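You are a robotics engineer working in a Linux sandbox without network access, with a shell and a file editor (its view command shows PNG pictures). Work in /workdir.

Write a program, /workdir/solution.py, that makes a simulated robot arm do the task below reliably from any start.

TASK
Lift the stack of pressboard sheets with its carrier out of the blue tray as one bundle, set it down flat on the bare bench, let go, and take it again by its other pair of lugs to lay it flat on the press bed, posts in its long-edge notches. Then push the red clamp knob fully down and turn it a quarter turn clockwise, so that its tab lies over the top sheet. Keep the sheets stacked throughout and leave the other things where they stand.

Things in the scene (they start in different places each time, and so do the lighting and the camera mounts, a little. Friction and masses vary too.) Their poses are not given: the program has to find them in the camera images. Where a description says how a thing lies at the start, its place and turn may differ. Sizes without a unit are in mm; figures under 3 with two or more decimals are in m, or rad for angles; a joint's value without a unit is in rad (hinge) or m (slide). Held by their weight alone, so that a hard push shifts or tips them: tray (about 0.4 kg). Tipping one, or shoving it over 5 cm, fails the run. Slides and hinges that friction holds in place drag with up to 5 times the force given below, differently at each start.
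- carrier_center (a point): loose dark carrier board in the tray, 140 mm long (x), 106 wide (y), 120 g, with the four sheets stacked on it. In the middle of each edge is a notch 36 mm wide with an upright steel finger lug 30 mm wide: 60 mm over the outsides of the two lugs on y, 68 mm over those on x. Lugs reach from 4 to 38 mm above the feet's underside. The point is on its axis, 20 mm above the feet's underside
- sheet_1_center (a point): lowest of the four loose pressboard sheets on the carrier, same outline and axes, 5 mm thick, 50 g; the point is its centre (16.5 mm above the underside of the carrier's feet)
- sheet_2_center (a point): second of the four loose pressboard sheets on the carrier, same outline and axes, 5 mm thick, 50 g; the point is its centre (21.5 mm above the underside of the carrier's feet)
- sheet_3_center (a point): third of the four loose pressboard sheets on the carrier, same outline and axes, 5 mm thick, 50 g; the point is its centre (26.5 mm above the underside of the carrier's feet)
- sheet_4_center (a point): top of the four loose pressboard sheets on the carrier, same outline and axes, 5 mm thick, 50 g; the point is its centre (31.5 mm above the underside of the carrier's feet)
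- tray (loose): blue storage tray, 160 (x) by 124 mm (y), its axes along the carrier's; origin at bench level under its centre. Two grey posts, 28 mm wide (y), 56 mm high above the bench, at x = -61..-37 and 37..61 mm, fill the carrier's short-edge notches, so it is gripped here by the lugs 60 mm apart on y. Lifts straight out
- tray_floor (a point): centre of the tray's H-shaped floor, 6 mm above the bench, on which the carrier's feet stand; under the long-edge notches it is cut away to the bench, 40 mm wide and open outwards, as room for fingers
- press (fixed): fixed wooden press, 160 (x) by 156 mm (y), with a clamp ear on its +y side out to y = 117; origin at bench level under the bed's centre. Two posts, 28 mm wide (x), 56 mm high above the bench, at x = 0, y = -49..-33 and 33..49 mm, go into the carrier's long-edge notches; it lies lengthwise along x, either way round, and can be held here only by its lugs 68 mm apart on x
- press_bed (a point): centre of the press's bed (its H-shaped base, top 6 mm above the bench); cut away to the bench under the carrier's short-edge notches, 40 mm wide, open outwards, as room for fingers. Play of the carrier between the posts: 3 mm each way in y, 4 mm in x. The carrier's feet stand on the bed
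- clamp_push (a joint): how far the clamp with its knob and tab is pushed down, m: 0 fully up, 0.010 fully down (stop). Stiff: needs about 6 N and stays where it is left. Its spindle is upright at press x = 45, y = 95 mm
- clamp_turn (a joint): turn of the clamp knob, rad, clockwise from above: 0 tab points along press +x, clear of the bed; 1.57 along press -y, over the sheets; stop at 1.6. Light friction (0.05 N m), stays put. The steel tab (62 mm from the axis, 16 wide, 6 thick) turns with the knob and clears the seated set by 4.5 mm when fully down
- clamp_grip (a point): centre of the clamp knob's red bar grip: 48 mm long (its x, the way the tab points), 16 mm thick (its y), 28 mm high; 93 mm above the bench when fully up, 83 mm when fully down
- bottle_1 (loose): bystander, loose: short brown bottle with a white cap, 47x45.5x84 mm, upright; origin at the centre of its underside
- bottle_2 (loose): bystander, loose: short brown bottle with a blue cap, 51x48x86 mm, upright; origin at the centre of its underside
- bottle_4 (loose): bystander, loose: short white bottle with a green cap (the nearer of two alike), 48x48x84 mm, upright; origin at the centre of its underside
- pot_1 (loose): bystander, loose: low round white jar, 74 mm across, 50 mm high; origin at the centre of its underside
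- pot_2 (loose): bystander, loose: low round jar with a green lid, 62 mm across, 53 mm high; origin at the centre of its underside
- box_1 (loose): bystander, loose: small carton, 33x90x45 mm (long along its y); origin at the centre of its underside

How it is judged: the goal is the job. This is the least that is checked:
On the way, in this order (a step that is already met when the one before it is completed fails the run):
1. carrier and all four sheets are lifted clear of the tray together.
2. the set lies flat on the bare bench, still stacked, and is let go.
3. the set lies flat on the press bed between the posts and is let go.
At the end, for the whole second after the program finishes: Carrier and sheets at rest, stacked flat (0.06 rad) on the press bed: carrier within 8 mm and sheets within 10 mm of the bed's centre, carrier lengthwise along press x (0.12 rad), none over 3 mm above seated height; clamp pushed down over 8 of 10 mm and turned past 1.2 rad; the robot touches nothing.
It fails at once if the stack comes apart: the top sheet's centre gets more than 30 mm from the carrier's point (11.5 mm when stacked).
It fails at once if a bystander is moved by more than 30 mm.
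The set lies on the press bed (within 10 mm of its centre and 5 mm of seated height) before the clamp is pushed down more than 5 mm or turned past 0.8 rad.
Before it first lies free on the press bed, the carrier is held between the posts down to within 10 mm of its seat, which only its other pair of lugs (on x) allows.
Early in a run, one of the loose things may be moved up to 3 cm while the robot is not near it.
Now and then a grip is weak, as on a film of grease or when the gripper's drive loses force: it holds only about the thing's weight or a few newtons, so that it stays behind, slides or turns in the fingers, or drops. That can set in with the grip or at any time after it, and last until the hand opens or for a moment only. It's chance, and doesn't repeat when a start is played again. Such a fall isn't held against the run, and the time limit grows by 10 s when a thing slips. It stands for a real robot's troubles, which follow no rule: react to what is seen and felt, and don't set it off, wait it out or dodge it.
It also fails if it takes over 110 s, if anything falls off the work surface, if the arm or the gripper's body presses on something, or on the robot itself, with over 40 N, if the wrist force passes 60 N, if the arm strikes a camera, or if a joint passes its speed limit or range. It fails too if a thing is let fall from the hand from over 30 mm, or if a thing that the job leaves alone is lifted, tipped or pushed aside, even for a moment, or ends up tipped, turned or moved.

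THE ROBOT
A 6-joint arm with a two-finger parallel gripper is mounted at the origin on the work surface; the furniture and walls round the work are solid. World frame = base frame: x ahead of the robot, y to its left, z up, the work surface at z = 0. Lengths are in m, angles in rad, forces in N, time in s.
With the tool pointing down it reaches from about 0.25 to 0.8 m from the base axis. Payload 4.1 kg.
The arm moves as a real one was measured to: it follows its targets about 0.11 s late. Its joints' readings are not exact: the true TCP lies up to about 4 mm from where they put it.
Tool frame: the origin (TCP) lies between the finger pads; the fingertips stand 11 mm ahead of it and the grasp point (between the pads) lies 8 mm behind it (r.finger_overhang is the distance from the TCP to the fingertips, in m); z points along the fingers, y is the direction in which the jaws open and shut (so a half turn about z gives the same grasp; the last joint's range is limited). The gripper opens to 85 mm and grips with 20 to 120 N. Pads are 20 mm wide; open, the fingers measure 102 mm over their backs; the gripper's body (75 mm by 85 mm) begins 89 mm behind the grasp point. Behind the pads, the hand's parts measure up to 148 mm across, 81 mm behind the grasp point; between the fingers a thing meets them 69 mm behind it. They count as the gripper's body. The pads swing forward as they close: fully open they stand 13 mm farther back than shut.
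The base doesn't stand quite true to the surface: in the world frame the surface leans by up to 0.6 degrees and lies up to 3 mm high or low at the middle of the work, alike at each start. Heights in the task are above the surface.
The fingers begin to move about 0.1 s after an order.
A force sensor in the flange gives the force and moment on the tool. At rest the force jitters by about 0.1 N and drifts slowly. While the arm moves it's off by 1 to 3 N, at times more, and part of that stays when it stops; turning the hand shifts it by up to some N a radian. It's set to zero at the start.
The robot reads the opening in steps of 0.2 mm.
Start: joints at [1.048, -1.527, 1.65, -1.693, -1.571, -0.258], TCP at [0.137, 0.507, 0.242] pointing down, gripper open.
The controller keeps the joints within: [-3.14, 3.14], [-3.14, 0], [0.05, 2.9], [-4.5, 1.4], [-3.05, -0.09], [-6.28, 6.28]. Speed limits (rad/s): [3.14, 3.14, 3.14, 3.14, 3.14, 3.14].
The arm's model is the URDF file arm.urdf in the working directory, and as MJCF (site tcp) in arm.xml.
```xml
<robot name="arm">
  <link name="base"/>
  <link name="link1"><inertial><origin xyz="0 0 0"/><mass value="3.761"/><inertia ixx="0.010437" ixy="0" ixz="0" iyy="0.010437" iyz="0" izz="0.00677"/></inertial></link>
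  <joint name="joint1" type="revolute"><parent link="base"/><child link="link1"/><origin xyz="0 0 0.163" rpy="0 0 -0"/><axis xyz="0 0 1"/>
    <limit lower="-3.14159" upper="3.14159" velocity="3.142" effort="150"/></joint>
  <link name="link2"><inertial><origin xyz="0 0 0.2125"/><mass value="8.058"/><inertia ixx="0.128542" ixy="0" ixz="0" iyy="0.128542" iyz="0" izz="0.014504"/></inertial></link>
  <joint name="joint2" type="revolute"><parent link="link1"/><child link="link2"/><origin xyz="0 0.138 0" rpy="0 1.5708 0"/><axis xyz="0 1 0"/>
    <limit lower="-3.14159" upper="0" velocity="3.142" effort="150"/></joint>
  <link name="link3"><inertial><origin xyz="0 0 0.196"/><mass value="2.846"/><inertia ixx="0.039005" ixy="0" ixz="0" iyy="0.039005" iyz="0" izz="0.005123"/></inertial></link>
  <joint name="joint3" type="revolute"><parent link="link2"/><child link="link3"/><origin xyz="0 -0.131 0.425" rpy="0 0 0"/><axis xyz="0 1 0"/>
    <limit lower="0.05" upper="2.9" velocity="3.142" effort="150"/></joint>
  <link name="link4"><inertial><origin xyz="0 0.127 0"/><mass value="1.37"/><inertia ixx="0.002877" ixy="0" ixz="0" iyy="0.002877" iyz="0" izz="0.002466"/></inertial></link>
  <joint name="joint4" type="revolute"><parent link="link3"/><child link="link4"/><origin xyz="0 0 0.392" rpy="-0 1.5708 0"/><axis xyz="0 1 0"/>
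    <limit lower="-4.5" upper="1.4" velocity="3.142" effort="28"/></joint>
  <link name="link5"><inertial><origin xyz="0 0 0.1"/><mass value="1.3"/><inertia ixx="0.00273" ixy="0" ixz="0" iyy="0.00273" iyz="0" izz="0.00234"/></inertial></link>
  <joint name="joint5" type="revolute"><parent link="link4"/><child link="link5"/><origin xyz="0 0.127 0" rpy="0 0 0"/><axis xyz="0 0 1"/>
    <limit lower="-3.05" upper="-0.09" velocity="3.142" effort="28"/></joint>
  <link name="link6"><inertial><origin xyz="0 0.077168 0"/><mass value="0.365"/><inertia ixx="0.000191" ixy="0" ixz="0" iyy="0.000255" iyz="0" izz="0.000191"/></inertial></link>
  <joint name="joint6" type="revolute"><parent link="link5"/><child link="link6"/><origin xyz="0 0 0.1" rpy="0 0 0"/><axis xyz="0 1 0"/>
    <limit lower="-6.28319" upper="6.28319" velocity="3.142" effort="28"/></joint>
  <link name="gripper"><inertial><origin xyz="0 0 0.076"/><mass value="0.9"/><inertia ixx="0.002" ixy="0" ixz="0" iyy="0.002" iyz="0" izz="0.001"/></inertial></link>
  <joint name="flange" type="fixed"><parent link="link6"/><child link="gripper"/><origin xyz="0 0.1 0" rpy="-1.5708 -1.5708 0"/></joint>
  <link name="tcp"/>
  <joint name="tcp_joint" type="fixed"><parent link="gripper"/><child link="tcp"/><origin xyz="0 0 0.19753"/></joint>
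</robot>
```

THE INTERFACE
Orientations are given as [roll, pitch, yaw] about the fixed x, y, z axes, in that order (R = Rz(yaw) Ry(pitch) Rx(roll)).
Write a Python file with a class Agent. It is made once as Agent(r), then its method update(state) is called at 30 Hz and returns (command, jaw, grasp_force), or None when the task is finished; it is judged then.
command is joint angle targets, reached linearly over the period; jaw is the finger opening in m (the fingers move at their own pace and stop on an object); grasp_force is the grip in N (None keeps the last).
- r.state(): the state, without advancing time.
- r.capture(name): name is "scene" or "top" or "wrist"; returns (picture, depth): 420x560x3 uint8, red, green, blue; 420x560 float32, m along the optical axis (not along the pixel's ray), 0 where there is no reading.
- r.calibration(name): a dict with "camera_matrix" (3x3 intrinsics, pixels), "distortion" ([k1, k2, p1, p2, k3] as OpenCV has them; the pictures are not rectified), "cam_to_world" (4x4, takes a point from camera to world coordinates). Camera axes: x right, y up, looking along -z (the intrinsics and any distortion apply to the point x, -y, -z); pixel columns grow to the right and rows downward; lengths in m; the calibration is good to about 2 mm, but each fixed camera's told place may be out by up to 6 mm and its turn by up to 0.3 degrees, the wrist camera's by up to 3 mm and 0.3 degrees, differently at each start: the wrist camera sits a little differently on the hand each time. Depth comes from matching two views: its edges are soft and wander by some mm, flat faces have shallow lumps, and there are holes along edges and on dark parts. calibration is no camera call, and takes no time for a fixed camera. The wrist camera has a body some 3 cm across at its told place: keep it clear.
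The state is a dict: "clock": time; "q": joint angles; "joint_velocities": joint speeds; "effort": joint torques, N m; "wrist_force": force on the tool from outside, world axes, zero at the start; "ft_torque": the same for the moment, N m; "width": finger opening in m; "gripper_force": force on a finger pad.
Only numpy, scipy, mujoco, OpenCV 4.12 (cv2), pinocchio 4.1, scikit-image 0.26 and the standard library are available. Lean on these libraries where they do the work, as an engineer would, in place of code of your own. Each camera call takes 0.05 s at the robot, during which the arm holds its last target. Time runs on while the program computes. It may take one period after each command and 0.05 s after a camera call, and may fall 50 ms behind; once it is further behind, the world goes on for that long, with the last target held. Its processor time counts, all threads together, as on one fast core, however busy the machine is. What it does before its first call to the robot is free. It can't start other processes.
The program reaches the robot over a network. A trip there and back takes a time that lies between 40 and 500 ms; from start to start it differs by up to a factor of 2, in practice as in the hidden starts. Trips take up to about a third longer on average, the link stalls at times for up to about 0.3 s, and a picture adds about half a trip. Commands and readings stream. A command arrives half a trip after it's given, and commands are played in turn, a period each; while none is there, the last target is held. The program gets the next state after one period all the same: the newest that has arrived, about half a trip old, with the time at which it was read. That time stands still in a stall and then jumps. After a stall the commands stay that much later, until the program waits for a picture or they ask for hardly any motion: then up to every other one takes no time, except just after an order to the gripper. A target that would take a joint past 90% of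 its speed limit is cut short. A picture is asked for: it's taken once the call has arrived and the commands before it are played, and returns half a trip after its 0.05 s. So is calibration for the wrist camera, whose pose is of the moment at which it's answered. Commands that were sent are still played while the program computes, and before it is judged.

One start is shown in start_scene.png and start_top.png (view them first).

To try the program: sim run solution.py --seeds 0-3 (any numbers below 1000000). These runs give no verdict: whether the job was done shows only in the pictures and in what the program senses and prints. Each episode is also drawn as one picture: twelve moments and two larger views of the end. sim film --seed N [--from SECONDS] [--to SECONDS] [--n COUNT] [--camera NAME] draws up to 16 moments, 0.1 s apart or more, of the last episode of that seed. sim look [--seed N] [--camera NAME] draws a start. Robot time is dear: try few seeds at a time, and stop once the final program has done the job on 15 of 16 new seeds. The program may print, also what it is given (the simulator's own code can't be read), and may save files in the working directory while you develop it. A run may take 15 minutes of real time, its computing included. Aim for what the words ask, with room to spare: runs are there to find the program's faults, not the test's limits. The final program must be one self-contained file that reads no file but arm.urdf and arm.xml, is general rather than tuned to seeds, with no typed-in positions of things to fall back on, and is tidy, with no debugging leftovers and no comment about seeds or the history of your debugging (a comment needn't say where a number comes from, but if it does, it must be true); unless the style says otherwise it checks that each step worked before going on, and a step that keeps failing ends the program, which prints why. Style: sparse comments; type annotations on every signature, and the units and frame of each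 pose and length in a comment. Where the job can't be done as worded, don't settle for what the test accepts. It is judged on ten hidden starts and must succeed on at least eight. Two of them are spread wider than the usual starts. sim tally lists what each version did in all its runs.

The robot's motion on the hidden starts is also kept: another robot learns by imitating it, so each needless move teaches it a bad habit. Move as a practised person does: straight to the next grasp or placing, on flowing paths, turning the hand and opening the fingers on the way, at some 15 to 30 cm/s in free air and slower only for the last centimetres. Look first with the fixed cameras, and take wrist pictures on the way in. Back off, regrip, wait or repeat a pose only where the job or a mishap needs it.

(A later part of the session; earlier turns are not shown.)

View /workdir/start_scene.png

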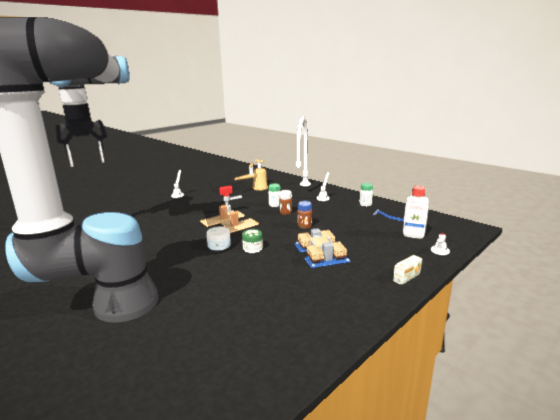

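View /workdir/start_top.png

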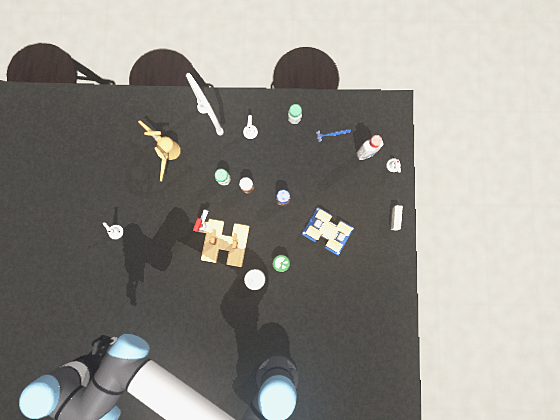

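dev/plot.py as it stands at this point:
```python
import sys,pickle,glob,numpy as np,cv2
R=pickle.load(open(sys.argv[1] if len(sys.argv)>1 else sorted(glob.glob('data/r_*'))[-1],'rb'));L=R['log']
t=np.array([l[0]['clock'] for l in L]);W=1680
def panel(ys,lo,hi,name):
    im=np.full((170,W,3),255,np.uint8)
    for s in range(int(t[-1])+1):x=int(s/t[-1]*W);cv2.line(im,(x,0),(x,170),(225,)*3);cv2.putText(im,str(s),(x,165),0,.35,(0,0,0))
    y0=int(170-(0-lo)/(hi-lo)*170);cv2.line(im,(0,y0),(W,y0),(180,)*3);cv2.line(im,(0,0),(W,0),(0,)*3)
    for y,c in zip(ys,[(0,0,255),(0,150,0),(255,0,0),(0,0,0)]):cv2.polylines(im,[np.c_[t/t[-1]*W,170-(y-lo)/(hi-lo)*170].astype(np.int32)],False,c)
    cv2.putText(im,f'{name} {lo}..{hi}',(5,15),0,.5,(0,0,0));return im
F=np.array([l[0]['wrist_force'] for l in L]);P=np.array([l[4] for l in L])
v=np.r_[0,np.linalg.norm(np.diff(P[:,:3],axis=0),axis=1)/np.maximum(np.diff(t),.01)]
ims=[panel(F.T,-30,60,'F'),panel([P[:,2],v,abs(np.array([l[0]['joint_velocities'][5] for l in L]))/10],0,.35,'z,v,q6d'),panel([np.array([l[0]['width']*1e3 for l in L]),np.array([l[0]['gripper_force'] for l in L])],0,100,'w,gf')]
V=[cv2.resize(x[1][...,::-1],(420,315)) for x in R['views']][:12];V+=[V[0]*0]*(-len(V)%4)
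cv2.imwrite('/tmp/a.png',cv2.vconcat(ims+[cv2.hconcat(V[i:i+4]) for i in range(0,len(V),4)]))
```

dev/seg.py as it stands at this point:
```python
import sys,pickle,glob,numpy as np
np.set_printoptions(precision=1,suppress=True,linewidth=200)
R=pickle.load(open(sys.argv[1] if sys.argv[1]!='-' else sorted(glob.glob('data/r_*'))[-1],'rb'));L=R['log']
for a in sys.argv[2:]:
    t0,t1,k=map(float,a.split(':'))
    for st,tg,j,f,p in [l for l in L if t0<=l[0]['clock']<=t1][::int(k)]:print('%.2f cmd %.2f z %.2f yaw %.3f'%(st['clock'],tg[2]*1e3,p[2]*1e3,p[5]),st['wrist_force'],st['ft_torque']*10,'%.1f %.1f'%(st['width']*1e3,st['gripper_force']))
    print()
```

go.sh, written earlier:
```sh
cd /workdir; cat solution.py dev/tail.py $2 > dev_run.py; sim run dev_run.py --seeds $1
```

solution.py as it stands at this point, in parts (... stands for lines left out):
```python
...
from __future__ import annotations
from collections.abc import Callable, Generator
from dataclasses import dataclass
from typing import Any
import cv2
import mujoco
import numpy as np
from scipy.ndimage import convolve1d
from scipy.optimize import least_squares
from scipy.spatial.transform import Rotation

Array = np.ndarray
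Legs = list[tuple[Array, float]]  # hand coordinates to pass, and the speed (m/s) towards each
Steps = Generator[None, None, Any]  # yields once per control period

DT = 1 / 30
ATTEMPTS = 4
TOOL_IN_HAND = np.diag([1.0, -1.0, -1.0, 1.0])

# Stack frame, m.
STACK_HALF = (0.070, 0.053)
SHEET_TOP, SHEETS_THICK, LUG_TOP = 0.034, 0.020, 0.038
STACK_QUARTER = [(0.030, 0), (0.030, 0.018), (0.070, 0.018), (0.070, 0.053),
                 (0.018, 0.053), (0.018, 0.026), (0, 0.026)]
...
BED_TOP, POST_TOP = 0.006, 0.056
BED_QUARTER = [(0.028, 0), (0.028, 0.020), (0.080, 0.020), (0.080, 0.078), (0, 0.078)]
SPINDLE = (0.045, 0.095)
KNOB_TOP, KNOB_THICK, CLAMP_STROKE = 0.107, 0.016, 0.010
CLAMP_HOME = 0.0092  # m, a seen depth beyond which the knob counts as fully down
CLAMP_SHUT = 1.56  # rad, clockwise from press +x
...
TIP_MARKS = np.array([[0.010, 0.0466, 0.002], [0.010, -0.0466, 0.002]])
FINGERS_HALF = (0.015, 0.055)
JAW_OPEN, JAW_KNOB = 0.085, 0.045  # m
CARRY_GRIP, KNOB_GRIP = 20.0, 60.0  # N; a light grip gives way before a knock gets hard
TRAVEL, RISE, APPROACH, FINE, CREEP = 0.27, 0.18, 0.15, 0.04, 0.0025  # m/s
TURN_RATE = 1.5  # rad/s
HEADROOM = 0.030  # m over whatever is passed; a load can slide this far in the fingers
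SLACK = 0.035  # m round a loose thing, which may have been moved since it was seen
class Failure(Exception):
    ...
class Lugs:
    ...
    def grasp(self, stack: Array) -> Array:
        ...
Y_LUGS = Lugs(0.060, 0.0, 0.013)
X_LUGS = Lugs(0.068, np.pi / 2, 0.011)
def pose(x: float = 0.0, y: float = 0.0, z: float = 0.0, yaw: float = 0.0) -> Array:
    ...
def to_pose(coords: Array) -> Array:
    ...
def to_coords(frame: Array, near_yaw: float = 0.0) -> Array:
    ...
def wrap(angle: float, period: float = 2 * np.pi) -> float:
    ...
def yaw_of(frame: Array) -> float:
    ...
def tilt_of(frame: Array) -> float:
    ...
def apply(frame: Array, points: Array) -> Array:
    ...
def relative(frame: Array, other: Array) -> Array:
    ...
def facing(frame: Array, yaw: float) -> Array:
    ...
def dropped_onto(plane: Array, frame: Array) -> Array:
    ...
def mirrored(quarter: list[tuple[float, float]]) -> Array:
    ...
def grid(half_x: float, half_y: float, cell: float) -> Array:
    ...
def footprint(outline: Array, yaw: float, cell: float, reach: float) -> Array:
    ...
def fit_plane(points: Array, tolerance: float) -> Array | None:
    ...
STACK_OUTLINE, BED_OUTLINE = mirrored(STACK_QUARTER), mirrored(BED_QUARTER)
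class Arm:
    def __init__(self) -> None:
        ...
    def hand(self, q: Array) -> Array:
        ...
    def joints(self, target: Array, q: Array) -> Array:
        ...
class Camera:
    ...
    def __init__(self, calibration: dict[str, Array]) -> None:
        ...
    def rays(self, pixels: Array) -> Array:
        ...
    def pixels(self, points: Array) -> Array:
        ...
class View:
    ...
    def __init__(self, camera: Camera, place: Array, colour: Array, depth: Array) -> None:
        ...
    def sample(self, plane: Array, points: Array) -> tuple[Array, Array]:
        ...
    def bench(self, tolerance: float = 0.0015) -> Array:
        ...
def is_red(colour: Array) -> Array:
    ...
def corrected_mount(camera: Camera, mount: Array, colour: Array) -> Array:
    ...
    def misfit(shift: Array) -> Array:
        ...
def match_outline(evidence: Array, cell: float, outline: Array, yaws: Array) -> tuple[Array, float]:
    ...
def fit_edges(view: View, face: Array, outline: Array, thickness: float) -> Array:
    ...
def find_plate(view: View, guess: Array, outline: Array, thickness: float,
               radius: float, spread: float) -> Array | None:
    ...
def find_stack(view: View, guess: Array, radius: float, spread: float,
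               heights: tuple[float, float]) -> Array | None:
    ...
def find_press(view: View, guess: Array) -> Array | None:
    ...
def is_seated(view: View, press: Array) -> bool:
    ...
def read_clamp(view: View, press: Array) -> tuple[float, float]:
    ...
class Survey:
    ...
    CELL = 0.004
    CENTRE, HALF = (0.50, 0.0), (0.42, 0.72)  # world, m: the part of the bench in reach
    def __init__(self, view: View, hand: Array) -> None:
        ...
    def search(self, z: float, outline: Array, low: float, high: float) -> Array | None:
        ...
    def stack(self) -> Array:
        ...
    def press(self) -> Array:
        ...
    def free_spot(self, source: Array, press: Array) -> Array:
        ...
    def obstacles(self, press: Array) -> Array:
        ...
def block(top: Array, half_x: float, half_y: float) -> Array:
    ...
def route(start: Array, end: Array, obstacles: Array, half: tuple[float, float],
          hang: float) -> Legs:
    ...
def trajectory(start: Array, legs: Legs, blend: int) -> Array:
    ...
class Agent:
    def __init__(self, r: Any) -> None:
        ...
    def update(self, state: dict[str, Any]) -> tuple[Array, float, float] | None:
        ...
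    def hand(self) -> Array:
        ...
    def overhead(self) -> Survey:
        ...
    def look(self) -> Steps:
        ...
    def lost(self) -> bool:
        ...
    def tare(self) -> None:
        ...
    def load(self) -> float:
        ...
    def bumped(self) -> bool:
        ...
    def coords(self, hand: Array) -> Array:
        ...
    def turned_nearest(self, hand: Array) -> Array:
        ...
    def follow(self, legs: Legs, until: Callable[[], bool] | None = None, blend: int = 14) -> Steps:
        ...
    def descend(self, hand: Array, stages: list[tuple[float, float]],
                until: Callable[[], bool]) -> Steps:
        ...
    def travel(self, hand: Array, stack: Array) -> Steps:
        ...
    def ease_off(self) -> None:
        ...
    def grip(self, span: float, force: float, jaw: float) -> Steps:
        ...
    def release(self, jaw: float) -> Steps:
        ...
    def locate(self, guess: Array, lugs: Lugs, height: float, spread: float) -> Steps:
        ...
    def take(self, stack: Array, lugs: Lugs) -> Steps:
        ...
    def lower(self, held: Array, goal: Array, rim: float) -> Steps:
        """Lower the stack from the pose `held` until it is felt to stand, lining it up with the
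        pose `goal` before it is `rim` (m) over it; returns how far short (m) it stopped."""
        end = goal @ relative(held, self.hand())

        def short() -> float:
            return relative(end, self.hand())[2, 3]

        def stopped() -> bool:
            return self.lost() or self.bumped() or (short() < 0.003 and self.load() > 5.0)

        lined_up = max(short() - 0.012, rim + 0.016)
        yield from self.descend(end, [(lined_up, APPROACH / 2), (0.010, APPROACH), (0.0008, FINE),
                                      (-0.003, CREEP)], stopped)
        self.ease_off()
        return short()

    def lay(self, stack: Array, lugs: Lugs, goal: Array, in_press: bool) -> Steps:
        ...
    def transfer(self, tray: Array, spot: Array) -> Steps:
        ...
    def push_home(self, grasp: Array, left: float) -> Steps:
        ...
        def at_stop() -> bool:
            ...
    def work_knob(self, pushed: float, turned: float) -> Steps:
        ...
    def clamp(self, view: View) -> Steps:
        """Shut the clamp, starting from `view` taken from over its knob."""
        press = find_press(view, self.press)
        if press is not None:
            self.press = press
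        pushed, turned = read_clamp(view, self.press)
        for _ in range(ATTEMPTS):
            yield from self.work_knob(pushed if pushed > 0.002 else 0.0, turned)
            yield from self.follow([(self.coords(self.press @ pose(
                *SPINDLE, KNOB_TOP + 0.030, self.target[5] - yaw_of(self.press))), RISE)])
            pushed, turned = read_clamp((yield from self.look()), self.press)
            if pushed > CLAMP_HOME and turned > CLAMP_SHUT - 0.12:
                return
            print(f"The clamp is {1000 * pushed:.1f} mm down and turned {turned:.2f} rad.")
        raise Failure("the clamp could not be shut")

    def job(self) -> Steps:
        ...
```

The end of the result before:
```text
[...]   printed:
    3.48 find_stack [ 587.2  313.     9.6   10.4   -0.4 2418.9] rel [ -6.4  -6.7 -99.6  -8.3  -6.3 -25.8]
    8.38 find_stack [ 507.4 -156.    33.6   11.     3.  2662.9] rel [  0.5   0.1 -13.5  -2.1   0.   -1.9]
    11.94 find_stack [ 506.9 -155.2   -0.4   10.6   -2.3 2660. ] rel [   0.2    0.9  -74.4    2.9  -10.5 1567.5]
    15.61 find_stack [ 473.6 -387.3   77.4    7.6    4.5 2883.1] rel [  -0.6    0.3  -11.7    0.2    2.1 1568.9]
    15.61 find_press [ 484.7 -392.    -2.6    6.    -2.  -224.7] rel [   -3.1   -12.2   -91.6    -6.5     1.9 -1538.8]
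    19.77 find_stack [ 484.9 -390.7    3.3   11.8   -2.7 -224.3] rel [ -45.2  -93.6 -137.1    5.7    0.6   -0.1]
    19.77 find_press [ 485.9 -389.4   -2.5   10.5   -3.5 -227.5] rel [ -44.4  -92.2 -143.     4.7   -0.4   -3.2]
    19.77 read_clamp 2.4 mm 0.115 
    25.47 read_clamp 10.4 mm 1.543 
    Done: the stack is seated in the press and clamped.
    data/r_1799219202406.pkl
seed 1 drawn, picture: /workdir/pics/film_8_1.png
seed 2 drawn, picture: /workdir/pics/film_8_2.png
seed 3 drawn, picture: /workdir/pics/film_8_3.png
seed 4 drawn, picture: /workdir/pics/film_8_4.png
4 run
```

```bash
cd /workdir; python3 dev/plot.py data/r_1799219197605.pkl; cp /tmp/a.png /tmp/b.png; python3 dev/plot.py data/r_1799219206498.pkl
```

View /tmp/a.png

View /tmp/b.png

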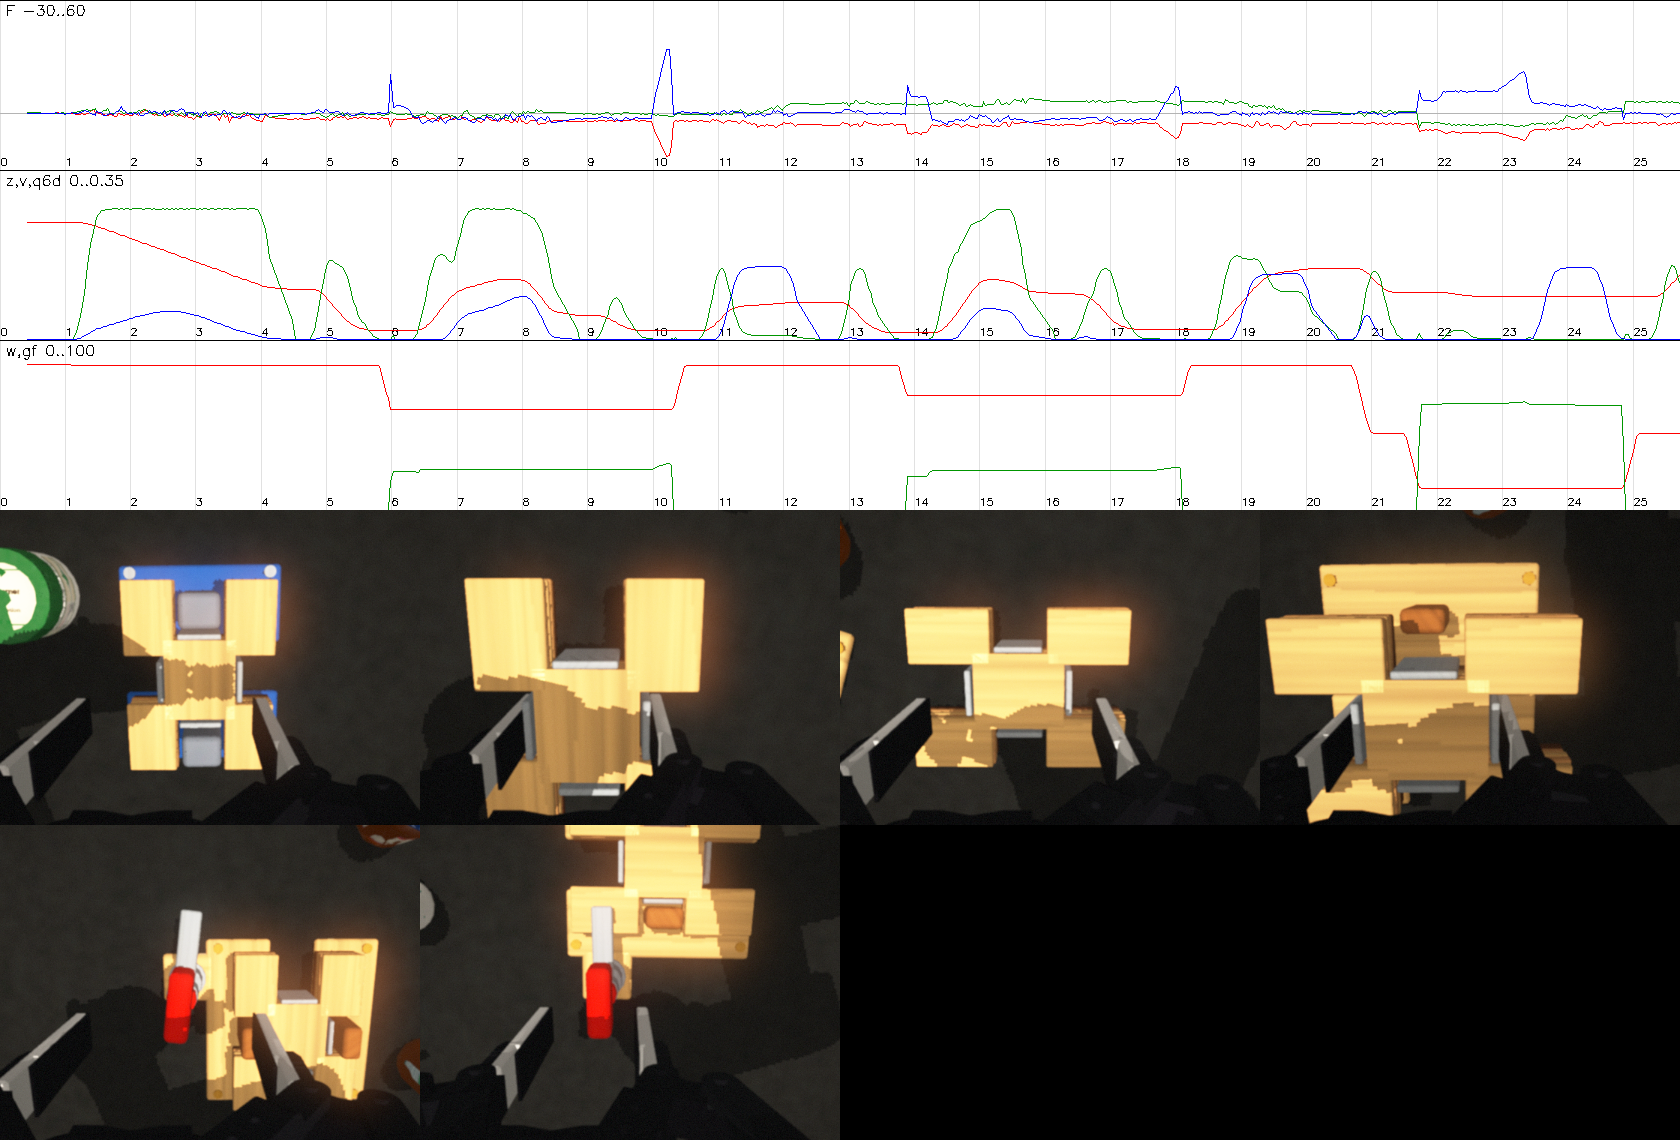

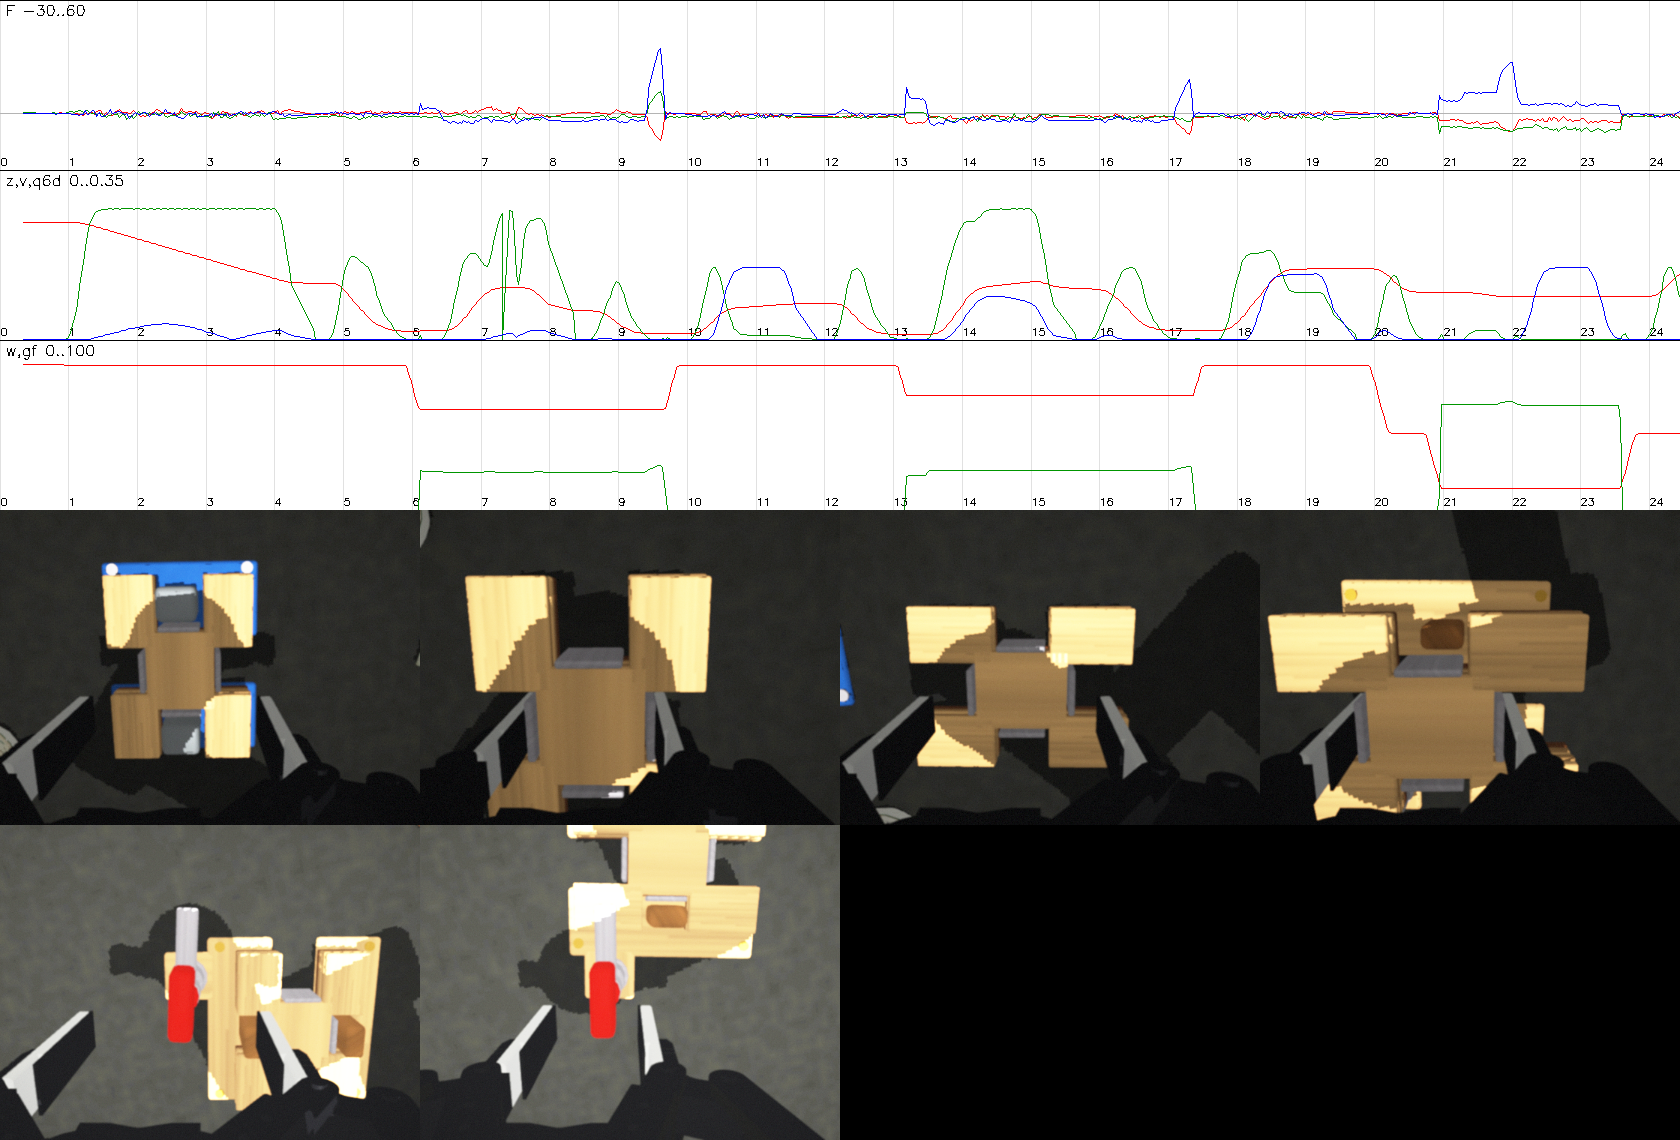

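```bash
cd /workdir; cat > dev/edit2.py <<'E'
s=open('solution.py').read()
def rep(a,b):
    global s
    assert s.count(a)==1,a
    s=s.replace(a,b)
rep("pushed if pushed > 0.002 else 0.0","max(pushed, 0.0)")
rep("""(0.010, APPROACH), (0.0008, FINE),
                                      (-0.003, CREEP)], stopped)""","""(0.010, APPROACH), (0.0010, FINE),
                                      (-0.0002, CREEP)], stopped)""")
rep("""until it is felt to stand, lining it up with the
        pose `goal` before it is `rim` (m) over it; returns how far short (m) it stopped.""","""to `goal`, lined up before it is `rim` (m) over it,
        or until it is felt to stand; returns how far short (m) it stopped.""")
rep("""        yield from self.descend(end, [(lined_up, APPROACH / 2), (0.010, APPROACH), (0.0010, FINE),
                                      (-0.0002, CREEP)], stopped)
        self.ease_off()
""","""        stages = [(lined_up, APPROACH / 2), (0.010, APPROACH), (0.001, FINE), (-0.0002, CREEP)]
        if (yield from self.descend(end, stages, stopped)):
            self.ease_off()
""")
open('solution.py','w').write(s)
E
python3 dev/edit2.py; cat >> dev/tail.py <<'E'
    def release(s,jaw):
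        n=len(REC['log'])-15;f0=s.rest_force
        yield from super().release(jaw)
        print('  release: peak load %.1f'%max(l[0]['wrist_force'][2]-f0 for l in REC['log'][n:]))
E
bash dev/go.sh 5-10 | grep -v drawn
```

```text
seed 5: ran (26.82 s)
  peaks (forces smoothed over 0.04 s; joint_speed as a share of its limit): {'wrist_N': 21.63, 'joint_speed': 0.5}
  printed:
    4.77 find_stack [ 458.7 -350.2    3.8    5.4   -2.6 2869.4] rel [  -7.3    3.1 -100.4   -5.8    0.9   34.8]
    8.68 find_stack [ 510.9  -72.5   34.8   10.5    4.1 2832.8] rel [  0.8   0.6 -13.5  -0.8  -1.4  -2.2]
      release: peak load 11.3
    12.29 find_stack [ 510.3  -71.5    0.1   12.4   -3.1 2828.6] rel [   0.4    0.9  -74.7    0.8  -12.8 1565.7]
    15.95 find_stack [ 542.6  224.1   83.2    7.     3.8 2837.3] rel [  -0.     0.2  -11.6    0.1    1.9 1573.1]
    15.95 find_press [ 544.2  226.6    2.5   12.7   -2.1 -321.2] rel [    2.2    -1.    -92.4    -3.8    -5.3 -1585.4]
      release: peak load 8.5
    19.93 find_stack [ 543.4  227.5    8.1   12.9   -1.9 -318.7] rel [ -46.   -94.3 -137.3    0.1    0.2    1.9]
    19.93 find_press [ 544.1  228.5    2.1   13.2   -3.1 -324.2] rel [ -45.7  -93.2 -143.4    0.8   -0.9   -3.6]
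    19.93 read_clamp 1.8 mm 0.159 
      release: peak load 4.7
    25.46 read_clamp 10.4 mm 1.554 
    Done: the stack is seated in the press and clamped.
    data/r_1799219346018.pkl
seed 6: ran (25.9 s, 0.06 s of it while the program computed)
  peaks (forces smoothed over 0.04 s; joint_speed as a share of its limit): {'wrist_N': 20.91, 'joint_speed': 0.48}
  printed:
    3.30 find_stack [ 540.9  220.     8.7   16.4   -3.3 2993.8] rel [    1.2     4.8  -106.2    16.7    -0.4 -3113.1]
    7.62 find_stack [ 563.  -148.4   41.     5.3    1.6 2992. ] rel [   -0.7    -0.4   -13.4    -1.4     1.3 -3139.5]
      release: peak load 9.2
    11.28 find_stack [ 563.8 -147.5   -0.5    9.6   -6.7 2989.3] rel [   -0.5     0.6   -74.9     5.2    10.4 -1574.4]
    14.84 find_stack [ 512.1 -363.1   85.6    7.8   -0.1 3021.4] rel [   -0.3    -0.1   -11.4    -0.1     1.  -1564.4]
    14.84 find_press [ 513.9 -362.7   -2.5    8.2   -7.6 -117.8] rel [  -0.2    1.7  -99.5    7.4    2.3 1579.6]
      release: peak load 10.5
    18.93 find_stack [ 514.5 -362.6    3.4   11.7   -2.6 -109.1] rel [ -44.3  -94.8 -137.2    2.9    5.4    9.8]
    18.93 find_press [ 514.1 -361.3   -2.6   11.6   -3.3 -111.3] rel [ -44.9  -93.5 -143.2    2.9    4.8    7.6]
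    18.93 read_clamp 0.8 mm 0.116 
      release: peak load 1.1
    24.53 read_clamp 10.2 mm 1.559 
    Done: the stack is seated in the press and clamped.
    data/r_1799219344178.pkl
seed 7: ran (35.19 s, 0.23 s of it while the program computed)
  peaks (forces smoothed over 0.04 s; joint_speed as a share of its limit): {'wrist_N': 22.68, 'joint_speed': 0.48}
  printed:
    4.94 find_stack [ 494.6 -307.5    4.2    6.9   -1.5 3072.4] rel [    0.8    -1.4  -104.6     7.     -0.9 -3114.3]
    The stack slipped out of the fingers.
    8.59 find_stack [ 494.  -307.1    4.5    9.6   -3.7 3076.3] rel [   -0.6     0.1  -153.6     9.9    -2.9 -3137.6]
    The stack slipped out of the fingers.
    12.76 find_stack [ 494.  -307.1    4.9    7.2   -3.3 3078.8] rel [    0.     -0.2  -153.6     7.4    -2.7 -3138.9]
    16.69 find_stack [  503.9  -120.1    38.4    11.1    -1.9 -3070.2] rel [    0.4     0.2   -14.      1.1     1.9 -3139.5]
      release: peak load 22.6
    20.21 find_stack [  504.3  -119.2    -0.2    10.8    -4.  -3074.6] rel [   -0.5     0.4   -74.      4.8    10.5 -1575.8]
    24.05 find_stack [  523.4   215.1    88.3    11.1    -4.2 -2899.7] rel [    0.1     0.    -11.4     0.7     1.4 -1563.9]
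    24.05 find_press [524.7 218.5   2.4  15.5  -2.6 227.4] rel [  -2.2    1.6  -97.4    0.2    6.1 1563.1]
      release: peak load 12.5
    28.18 find_stack [524.  218.1   8.3   9.7   0.8 233.3] rel [ -45.7  -95.1 -137.1   -4.9    4.6    6.2]
    28.18 find_press [523.9 219.    2.3  11.9   1.1 231.2] rel [ -45.7  -94.4 -143.1   -2.6    4.4    4.2]
    28.18 read_clamp 2.1 mm 0.139 
      release: peak load 3.6
    33.81 read_clamp 10.1 mm 1.565 
    Done: the stack is seated in the press and clamped.
    data/r_1799219397231.pkl
seed 8: ran (26.13 s, 0.05 s of it while the program computed)
  peaks (forces smoothed over 0.04 s; joint_speed as a share of its limit): {'wrist_N': 20.11, 'joint_speed': 0.48}
  printed:
    2.71 find_stack [458.7 418.1  10.4  12.3  -1.5 727.2] rel [   4.6    4.  -107.2    8.1   -9.5   -2.8]
    7.63 find_stack [ 571.3 -128.3   40.7    8.4    2.6  316.5] rel [ -0.5   0.2 -13.5  -1.1   0.3   2.3]
      release: peak load 9.4
    11.28 find_stack [ 571.9 -127.5   -0.3    8.3   -3.4  304.8] rel [  -0.3    0.4  -74.7    5.7    6.8 1557.7]
    14.80 find_stack [ 620.3 -330.6   84.5   11.4    2.3  -94.5] rel [  -0.1    0.3  -11.6    0.2    1.7 1577.9]
    14.80 find_press [ 626.5 -327.    -2.     8.8   -3.4  -90.9] rel [  -3.4    6.4  -98.2    6.1   -0.4 1581.5]
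      release: peak load 5.1
    18.95 find_stack [ 625.5 -327.     3.9    8.6   -4.2  -82.4] rel [ -45.9  -95.  -137.1   -0.1   -0.8    9.2]
    18.95 find_press [ 625.9 -325.6   -2.     8.2   -3.7  -88.7] rel [ -45.6  -93.7 -143.    -0.6   -0.3    2.9]
    18.95 read_clamp 0.9 mm 0.020 
      release: peak load 2.3
    24.77 read_clamp 10.4 mm 1.566 
    Done: the stack is seated in the press and clamped.
    data/r_1799219353165.pkl
seed 9: ran (27.48 s, 0.1 s of it while the program computed)
  peaks (forces smoothed over 0.04 s; joint_speed as a share of its limit): {'wrist_N': 17.47, 'joint_speed': 0.48}
  printed:
    4.76 find_stack [ 515.5 -241.6    4.8    9.9   -7.3  379.3] rel [  -2.    -3.1 -107.6    6.5  -10.4   14.3]
    8.62 find_stack [522.9 -44.1  42.3   9.1   0.5 326.4] rel [ -0.7   0.5 -13.5   0.3  -0.8   1.4]
      release: peak load 12.4
    12.46 find_stack [523.6 -43.5   0.4   6.2  -4.9 318.6] rel [   0.     0.4  -74.7    6.6    4.3 1562.4]
    16.29 find_stack [477.2 242.9  90.7  10.4  -0.2 284.4] rel [  -0.4    0.8  -11.5    1.9    1.7 1570.2]
    16.29 find_press [472.5 244.4   2.6   9.1  -4.1 292.8] rel [  -2.4   -3.5  -99.6    5.4   -0.5 1578.6]
      release: peak load 12.8
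    20.52 find_stack [471.9 244.6   8.4  13.2  -2.9 307.5] rel [ -45.4  -94.6 -137.3    4.2   -0.    15.2]
    20.52 find_press [471.6 245.6   2.4  14.1  -4.4 298.1] rel [ -45.4  -93.6 -143.2    4.6   -1.7    5.7]
    20.52 read_clamp 0.3 mm 0.051 
      release: peak load 3.9
    26.09 read_clamp 10.2 mm 1.544 
    Done: the stack is seated in the press and clamped.
    data/r_1799219404009.pkl
seed 10: ran (26.77 s, 0.06 s of it while the program computed)
  peaks (forces smoothed over 0.04 s; joint_speed as a share of its limit): {'wrist_N': 22.19, 'joint_speed': 0.48}
  printed:
    3.29 find_stack [ 466.7  255.4    9.6   15.3   -4.6 2887.6] rel [    1.6     1.   -102.5    16.     -0.6 -3139.1]
    8.02 find_stack [ 323.5 -144.6   35.6   14.8    3.8 3134.3] rel [   -0.4    -0.3   -13.3     1.      2.  -3138. ]
      release: peak load 22.8
    11.82 find_stack [ 323.9 -143.8    0.8    7.4   -7.6 3124.4] rel [   -0.4     0.3   -74.6     7.5     7.4 -1581.3]
    15.50 find_stack [  514.8  -295.7    78.8    14.1     1.3 -2905.2] rel [   -0.1    -0.3   -11.6     0.7     0.1 -1569.4]
    15.50 find_press [ 519.9 -296.6   -1.2    8.1   -8.3  240.5] rel [   3.2    4.4  -91.7    8.6   -7.9 1576.4]
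      release: peak load 8.7
    19.67 find_stack [ 520.2 -295.9    4.5   13.4   -4.2  252.8] rel [ -44.4  -94.3 -137.3    6.1    2.7   12.6]
    19.67 find_press [ 519.5 -295.    -1.5   13.    -3.3  243.5] rel [ -44.9  -93.3 -143.3    5.9    3.7    3.3]
    19.67 read_clamp 1.3 mm 0.108 
      release: peak load 1.7
    25.38 read_clamp 10.3 mm 1.559 
    Done: the stack is seated in the press and clamped.
    data/r_1799219402078.pkl
6 run
```

```bash
cd /workdir; python3 dev/plot.py data/r_1799219397231.pkl; python3 dev/seg.py data/r_1799219397231.pkl 6.1:8:2; sim film --seed 7 --from 6 --to 15 --n 16 --camera wrist
```

View /tmp/a.png

```text
6.11 cmd 17.21 z 19.15 yaw -0.069 [-0.5 -2.9  0. ] [-0.7 -0.  -0.3] 85.1 0.0
6.17 cmd 17.21 z 17.90 yaw -0.069 [-0.8 -2.2 -0.3] [-0.8  0.1 -0.3] 85.1 0.0
6.24 cmd 17.21 z 17.39 yaw -0.069 [-0.8 -2.4  0.2] [-0.9  0.  -0.2] 85.1 0.0
6.31 cmd 17.21 z 17.24 yaw -0.069 [-0.7 -2.5  0.2] [-0.8  0.1 -0.3] 85.1 0.0
6.38 cmd 17.21 z 17.22 yaw -0.069 [-0.9 -2.5 -0.2] [-0.7  0.1 -0.2] 77.9 0.0
6.44 cmd 17.21 z 17.21 yaw -0.069 [-0.9 -2.3  0.2] [-0.8 -0.  -0.3] 67.8 0.0
6.51 cmd 17.21 z 17.29 yaw -0.069 [-1.5 -1.8  5.1] [ 2.4  2.4 -0.1] 59.1 22.1
6.58 cmd 17.46 z 17.42 yaw -0.069 [-0.3 -1.6  3.6] [ 3.2  0.1 -0.4] 59.1 23.8
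6.64 cmd 19.05 z 17.42 yaw -0.069 [-0.4 -1.8  3.3] [ 3.1 -0.3 -0.5] 59.1 23.8
6.71 cmd 23.38 z 17.41 yaw -0.069 [ 0.  -1.2  2.9] [ 1.9 -0.8 -1. ] 59.1 23.8
6.78 cmd 31.05 z 17.41 yaw -0.069 [-0.5 -1.9  2.6] [ 1.8 -1.1 -1.1] 59.1 23.8
6.83 cmd 41.46 z 17.45 yaw -0.069 [ 0.5 -2.7 -1.2] [-1.3 -3.  -0.8] 59.1 23.4
6.91 cmd 53.21 z 18.14 yaw -0.069 [-0.5 -2.8 -2.2] [-2.1 -0.3 -0.5] 59.1 22.9
6.97 cmd 65.20 z 20.77 yaw -0.069 [-1.3 -3.8 -1.3] [-2.7  0.2 -0.4] 59.1 21.9
7.04 cmd 76.78 z 26.25 yaw -0.069 [-1.4 -2.7 -2.3] [-2.8  0.3 -0.3] 58.9 21.9
7.11 cmd 86.78 z 34.64 yaw -0.069 [-0.5 -3.  -2.5] [-2.8  0.3 -0.2] 58.7 21.9
7.17 cmd 93.88 z 45.19 yaw -0.069 [-0.7 -2.9 -1.6] [-2.3  0.2 -0.1] 58.3 21.8
7.24 cmd 97.55 z 56.80 yaw -0.069 [-0.6 -2.7  0.7] [-0.9  0.  -0.3] 49.9 0.0
7.31 cmd 98.72 z 68.57 yaw -0.069 [ 0.  -2.8  0.8] [-1.1 -0.  -0.2] 40.2 0.0
7.38 cmd 99.04 z 79.45 yaw -0.068 [-1.2 -3.1  0.9] [-1.8  0.1 -0.2] 40.0 0.0
7.43 cmd 99.08 z 87.34 yaw -0.065 [-0.8 -4.9  0.7] [-2.5  0.1 -0.2] 40.0 0.0
7.51 cmd 99.14 z 94.18 yaw -0.058 [-1.6 -4.2  0.7] [-1.6  0.2 -0.3] 40.0 0.0
7.58 cmd 100.03 z 97.29 yaw -0.050 [-0.2 -2.2  0.6] [-0.4 -0.1 -0.2] 40.0 0.0
7.64 cmd 103.44 z 98.57 yaw -0.043 [ 0.9 -1.5 -0.5] [ 0.4 -0.1 -0.4] 40.0 0.0
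7.71 cmd 110.71 z 99.01 yaw -0.039 [-0.3 -1.8  0.5] [ 0.6 -0.  -0.2] 40.0 0.0
7.78 cmd 121.78 z 99.20 yaw -0.037 [-0.4 -2.4  0. ] [-0.1  0.1 -0.2] 42.4 0.0
7.84 cmd 134.59 z 99.63 yaw -0.037 [-0.4 -2.6 -0.8] [-0.3  0.1 -0.3] 52.1 0.0
7.91 cmd 145.86 z 101.61 yaw -0.038 [-0.5 -1.8 -1.1] [ 0.   0.1 -0.2] 62.2 0.0
7.97 cmd 153.40 z 106.46 yaw -0.041 [-1.  -1.9  0.6] [ 0.3  0.1 -0.3] 72.1 0.0

picture: /workdir/pics/part_0_7.png
```

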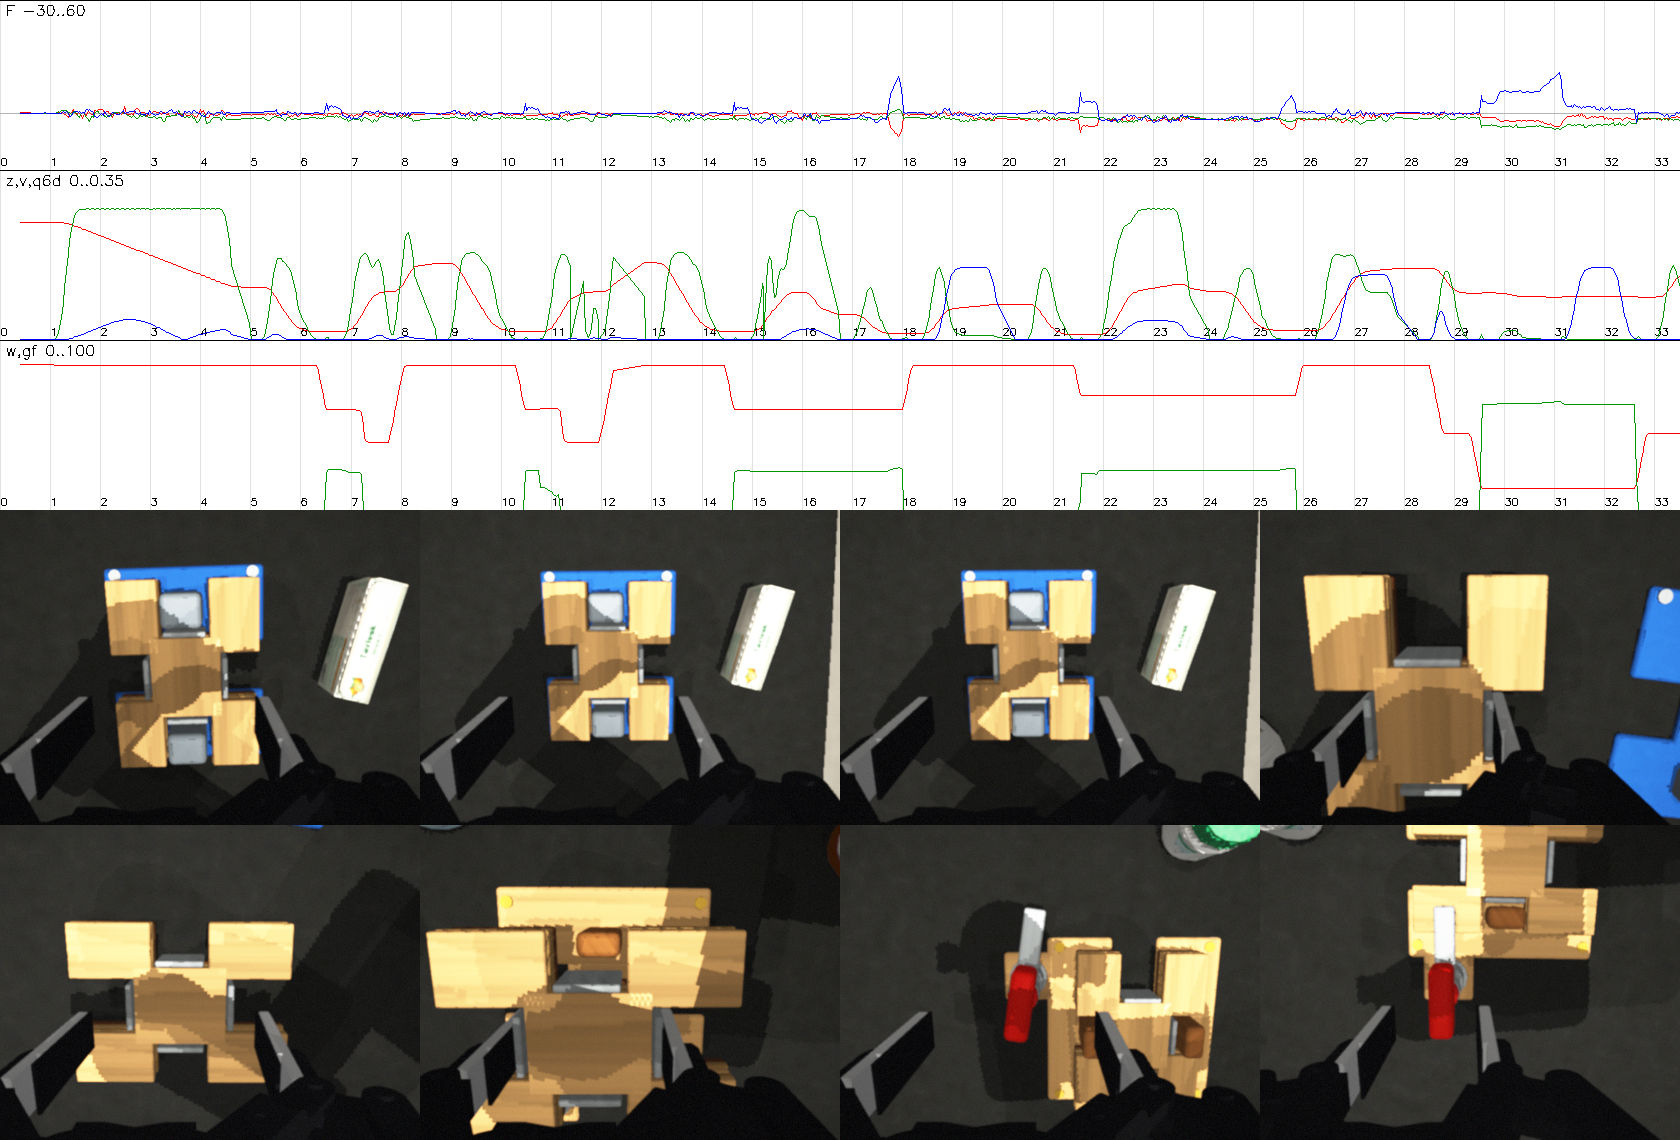

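```bash
cd /workdir; sed -i 's/^ATTEMPTS = 4/ATTEMPTS = 5/' solution.py; cat > dev/inj.py <<'E'

_B=Agent
class Agent(_B):
    info=None;n=0;fired=False
    def lay(s,stack,lugs,goal,in_press):
        s.info=(stack[:3,3].copy(),goal[:3,3].copy(),in_press);r=yield from super().lay(stack,lugs,goal,in_press);s.info=None;return r
    def update(s,st):
        r=super().update(st)
        if r is None:return r
        if s.info and not s.fired:
            a,b,ip=s.info;p=s.target[:3];d0=np.linalg.norm((p-a)[:2]);d1=np.linalg.norm((p-b)[:2]);z=p[2]-b[2]
            if COND:s.fired=True;s.n=7;print('INJECT',st['clock'],p*1e3)
        if s.n>0:s.n-=1;return r[0],s.span+.003,r[2]
        return r
E
run(){ sed "s/COND/$2/" dev/inj.py > dev/inj_now.py; bash dev/go.sh $1 dev/inj_now.py | grep -v -e release -e '^1 run'; }
run 11 "not ip and d0>.02"; run 12 "not ip and d0>d1"; run 13 "ip and d1<.035"; run 14 "ip and d1<.02 and z<.05"
```

```text
seed 11: ran (30.42 s)
  peaks (forces smoothed over 0.04 s; joint_speed as a share of its limit): {'wrist_N': 20.11, 'joint_speed': 0.55}
  printed:
    2.59 find_stack [ 386.4  336.3   10.9   15.4   -2.5 2727.8] rel [  -8.6   -8.  -100.5  -15.1   -4.2   23.5]
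    INJECT 4.8917 [395.9 314.  103.6]
    The stack slipped out of the fingers.
    6.98 find_stack [ 418.9  220.5   35.4  303.9 -632.  1992.6] rel [ -12.9   36.3 -128.5 -529.8  468.5 -722.9]
    11.45 find_stack [ 525.1   15.    36.1    7.     8.5 2802.5] rel [ -1.4   0.3 -14.1   2.2  -3.    7.6]
    15.17 find_stack [ 525.1   15.5    2.1    9.7   -7.2 2798.8] rel [  -0.1    0.2  -74.6   -3.6  -11.6 1566.3]
    19.15 find_stack [ 513.1 -324.2   79.6    8.     5.4 2904.9] rel [   0.5   -0.8  -11.8    0.6    0.6 1590.8]
    19.15 find_press [ 522.7 -323.4   -0.8    6.1   -7.1 -260.1] rel [    3.2   -10.4   -92.3   -12.     -0.7 -1574.3]
    23.27 find_stack [ 521.5 -321.9    5.4    6.5   -1.8 -282.5] rel [ -46.5  -93.8 -136.7   -1.1    5.3  -23. ]
    23.27 find_press [ 523.2 -320.7   -0.5    6.    -2.5 -265.6] rel [ -45.2  -92.3 -142.6   -1.3    4.4   -6.1]
    23.27 read_clamp 0.8 mm -0.003 
    29.05 read_clamp 10.5 mm 1.554 
    Done: the stack is seated in the press and clamped.
    data/r_1799219535209.pkl
seed 11 drawn, picture: /workdir/pics/film_15_11.png
seed 12: stopped at 24.26 s: the force at the wrist passed 60 N (24.26 s, 0.05 s of it while the program computed)
  peaks (forces smoothed over 0.04 s; joint_speed as a share of its limit): {'wrist_N': 62.32, 'joint_speed': 0.53}
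  printed:
    5.00 find_stack [ 570.9 -360.5    3.6   12.5   -4.7 3068. ] rel [    5.6    -6.   -105.6    12.8    -3.6 -3118.8]
    INJECT 7.7333 [ 539.5 -233.2  103.6]
    The stack slipped out of the fingers.
    9.72 find_stack [  527.6  -234.1     8.     12.7    -4.9 -2903.2] rel [   13.    -62.9  -151.6    13.4    -2.6 -2738.4]
    The fingers met something on the way down.
    12.77 find_stack [  527.2  -234.      8.3    13.6    -2.2 -2902.6] rel [   -0.4     0.2  -159.7    12.8    -5.2 -3141. ]
    The grip is not firm.
    The grip is not firm.
    18.33 find_stack [  526.9  -234.4     8.3    12.3    -3.3 -2897.6] rel [   -0.4    -0.3  -160.     11.3    -6.  -3136.6]
    The grip is not firm.
    23.45 find_stack [ 510.5 -125.5   37.5    2.2   -2.9 2946.8] rel [  -0.1   -5.3  -15.9   -8.6   -3.5 3135.8]
seed 12 drawn, picture: /workdir/pics/film_16_12.png
seed 13: stopped at 18.83 s: the force at the wrist passed 60 N (18.83 s, 0.12 s of it while the program computed)
  peaks (forces smoothed over 0.04 s; joint_speed as a share of its limit): {'wrist_N': 60.21, 'joint_speed': 0.48}
  printed:
    4.88 find_stack [ 472.9 -274.     5.5   10.2   -1.9 2830.6] rel [  -1.3    4.6 -106.3  -10.2   -1.2   -4.3]
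    8.47 find_stack [ 538.8 -112.8   41.5    9.1   -1.5 2803.5] rel [  0.6   0.8 -13.6   0.4  -0.7  -4.2]
    12.32 find_stack [ 538.9 -111.6    0.7   12.8   -6.2 2801.9] rel [   0.8    0.3  -74.8   -1.6  -14.1 1568.8]
    INJECT 15.2583 [470.5 163.7 125.3]
    The stack slipped out of the fingers.
    17.18 find_stack [ 564.3  171.7    9.   205.7  410.6 2692.3] rel [  21.6  -96.7 -154.9  455.5  -34.4 1532.8]
    The fingers met something on the way down.
seed 13 drawn, picture: /workdir/pics/film_17_13.png
seed 14: ran (36.8 s, 0.19 s of it while the program computed)
  peaks (forces smoothed over 0.04 s; joint_speed as a share of its limit): {'wrist_N': 41.55, 'joint_speed': 0.54}
  printed:
    4.92 find_stack [ 484.1 -391.4    3.8   11.2   -4.7  279. ] rel [  -0.   -10.7 -108.6    9.3   -7.7   -6.1]
    8.62 find_stack [ 447.7 -148.3   42.7    8.1    2.5  221.8] rel [ -0.2  -0.  -13.4  -0.5  -0.1   1.7]
    12.24 find_stack [ 448.3 -147.5   -0.     7.8   -8.3  216.1] rel [  -0.1    0.5  -74.7    9.8    5.8 1563.9]
    15.91 find_stack [409.5 161.   91.2   9.2   3.2 161.5] rel [   0.2   -0.4  -11.5   -0.1    1.2 1577.2]
    15.91 find_press [416.1 158.    2.6  11.   -6.9 150.5] rel [   4.9    5.8 -100.1   10.2    1.4 1566.3]
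    INJECT 16.4417 [416.1 157.8  58.7]
    19.40 find_stack [419.  157.4  14.2  29.8 -91.  121.1] rel [ -42.1  -96.  -131.4    6.   -86.   -29. ]
    The stack is not seated in the press.
    21.19 find_stack [419.8 159.2  15.3  29.3 -88.  164.8] rel [    0.6    -3.8  -153.3   -91.3   -15.8 -1557.6]
    24.36 find_stack [413.7 157.1  81.3  -2.8  81.7 142.5] rel [    0.2     1.6   -18.     88.8     0.4 -1579.3]
    24.36 find_press [414.4 157.    2.5  11.9   1.8 150.5] rel [   -0.8     1.6   -96.8     7.7    -2.1 -1570.9]
    The stack caught on a post.
    26.32 find_stack [414.8 157.4  82.7   4.4  32.1 145.4] rel [    0.3     0.5   -16.7    38.8     0.8 -1576.1]
    26.32 find_press [414.4 157.1   2.6  11.9   1.9 150. ] rel [   -0.7     1.6   -96.7     7.8    -2.2 -1571.3]
    30.27 find_stack [413.1 158.8   7.9  15.1  -2.  152.3] rel [ -46.1  -93.  -137.7    2.6   -4.3    1.2]
    30.27 find_press [414.2 159.9   1.9  15.9  -2.2 145.5] rel [ -44.8  -92.2 -143.7    3.3   -4.7   -5.5]
    30.27 read_clamp 2.2 mm 0.079 
    35.44 read_clamp 10.3 mm 1.546 
    Done: the stack is seated in the press and clamped.
    data/r_1799219739897.pkl
seed 14 drawn, picture: /workdir/pics/film_18_14.png
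```

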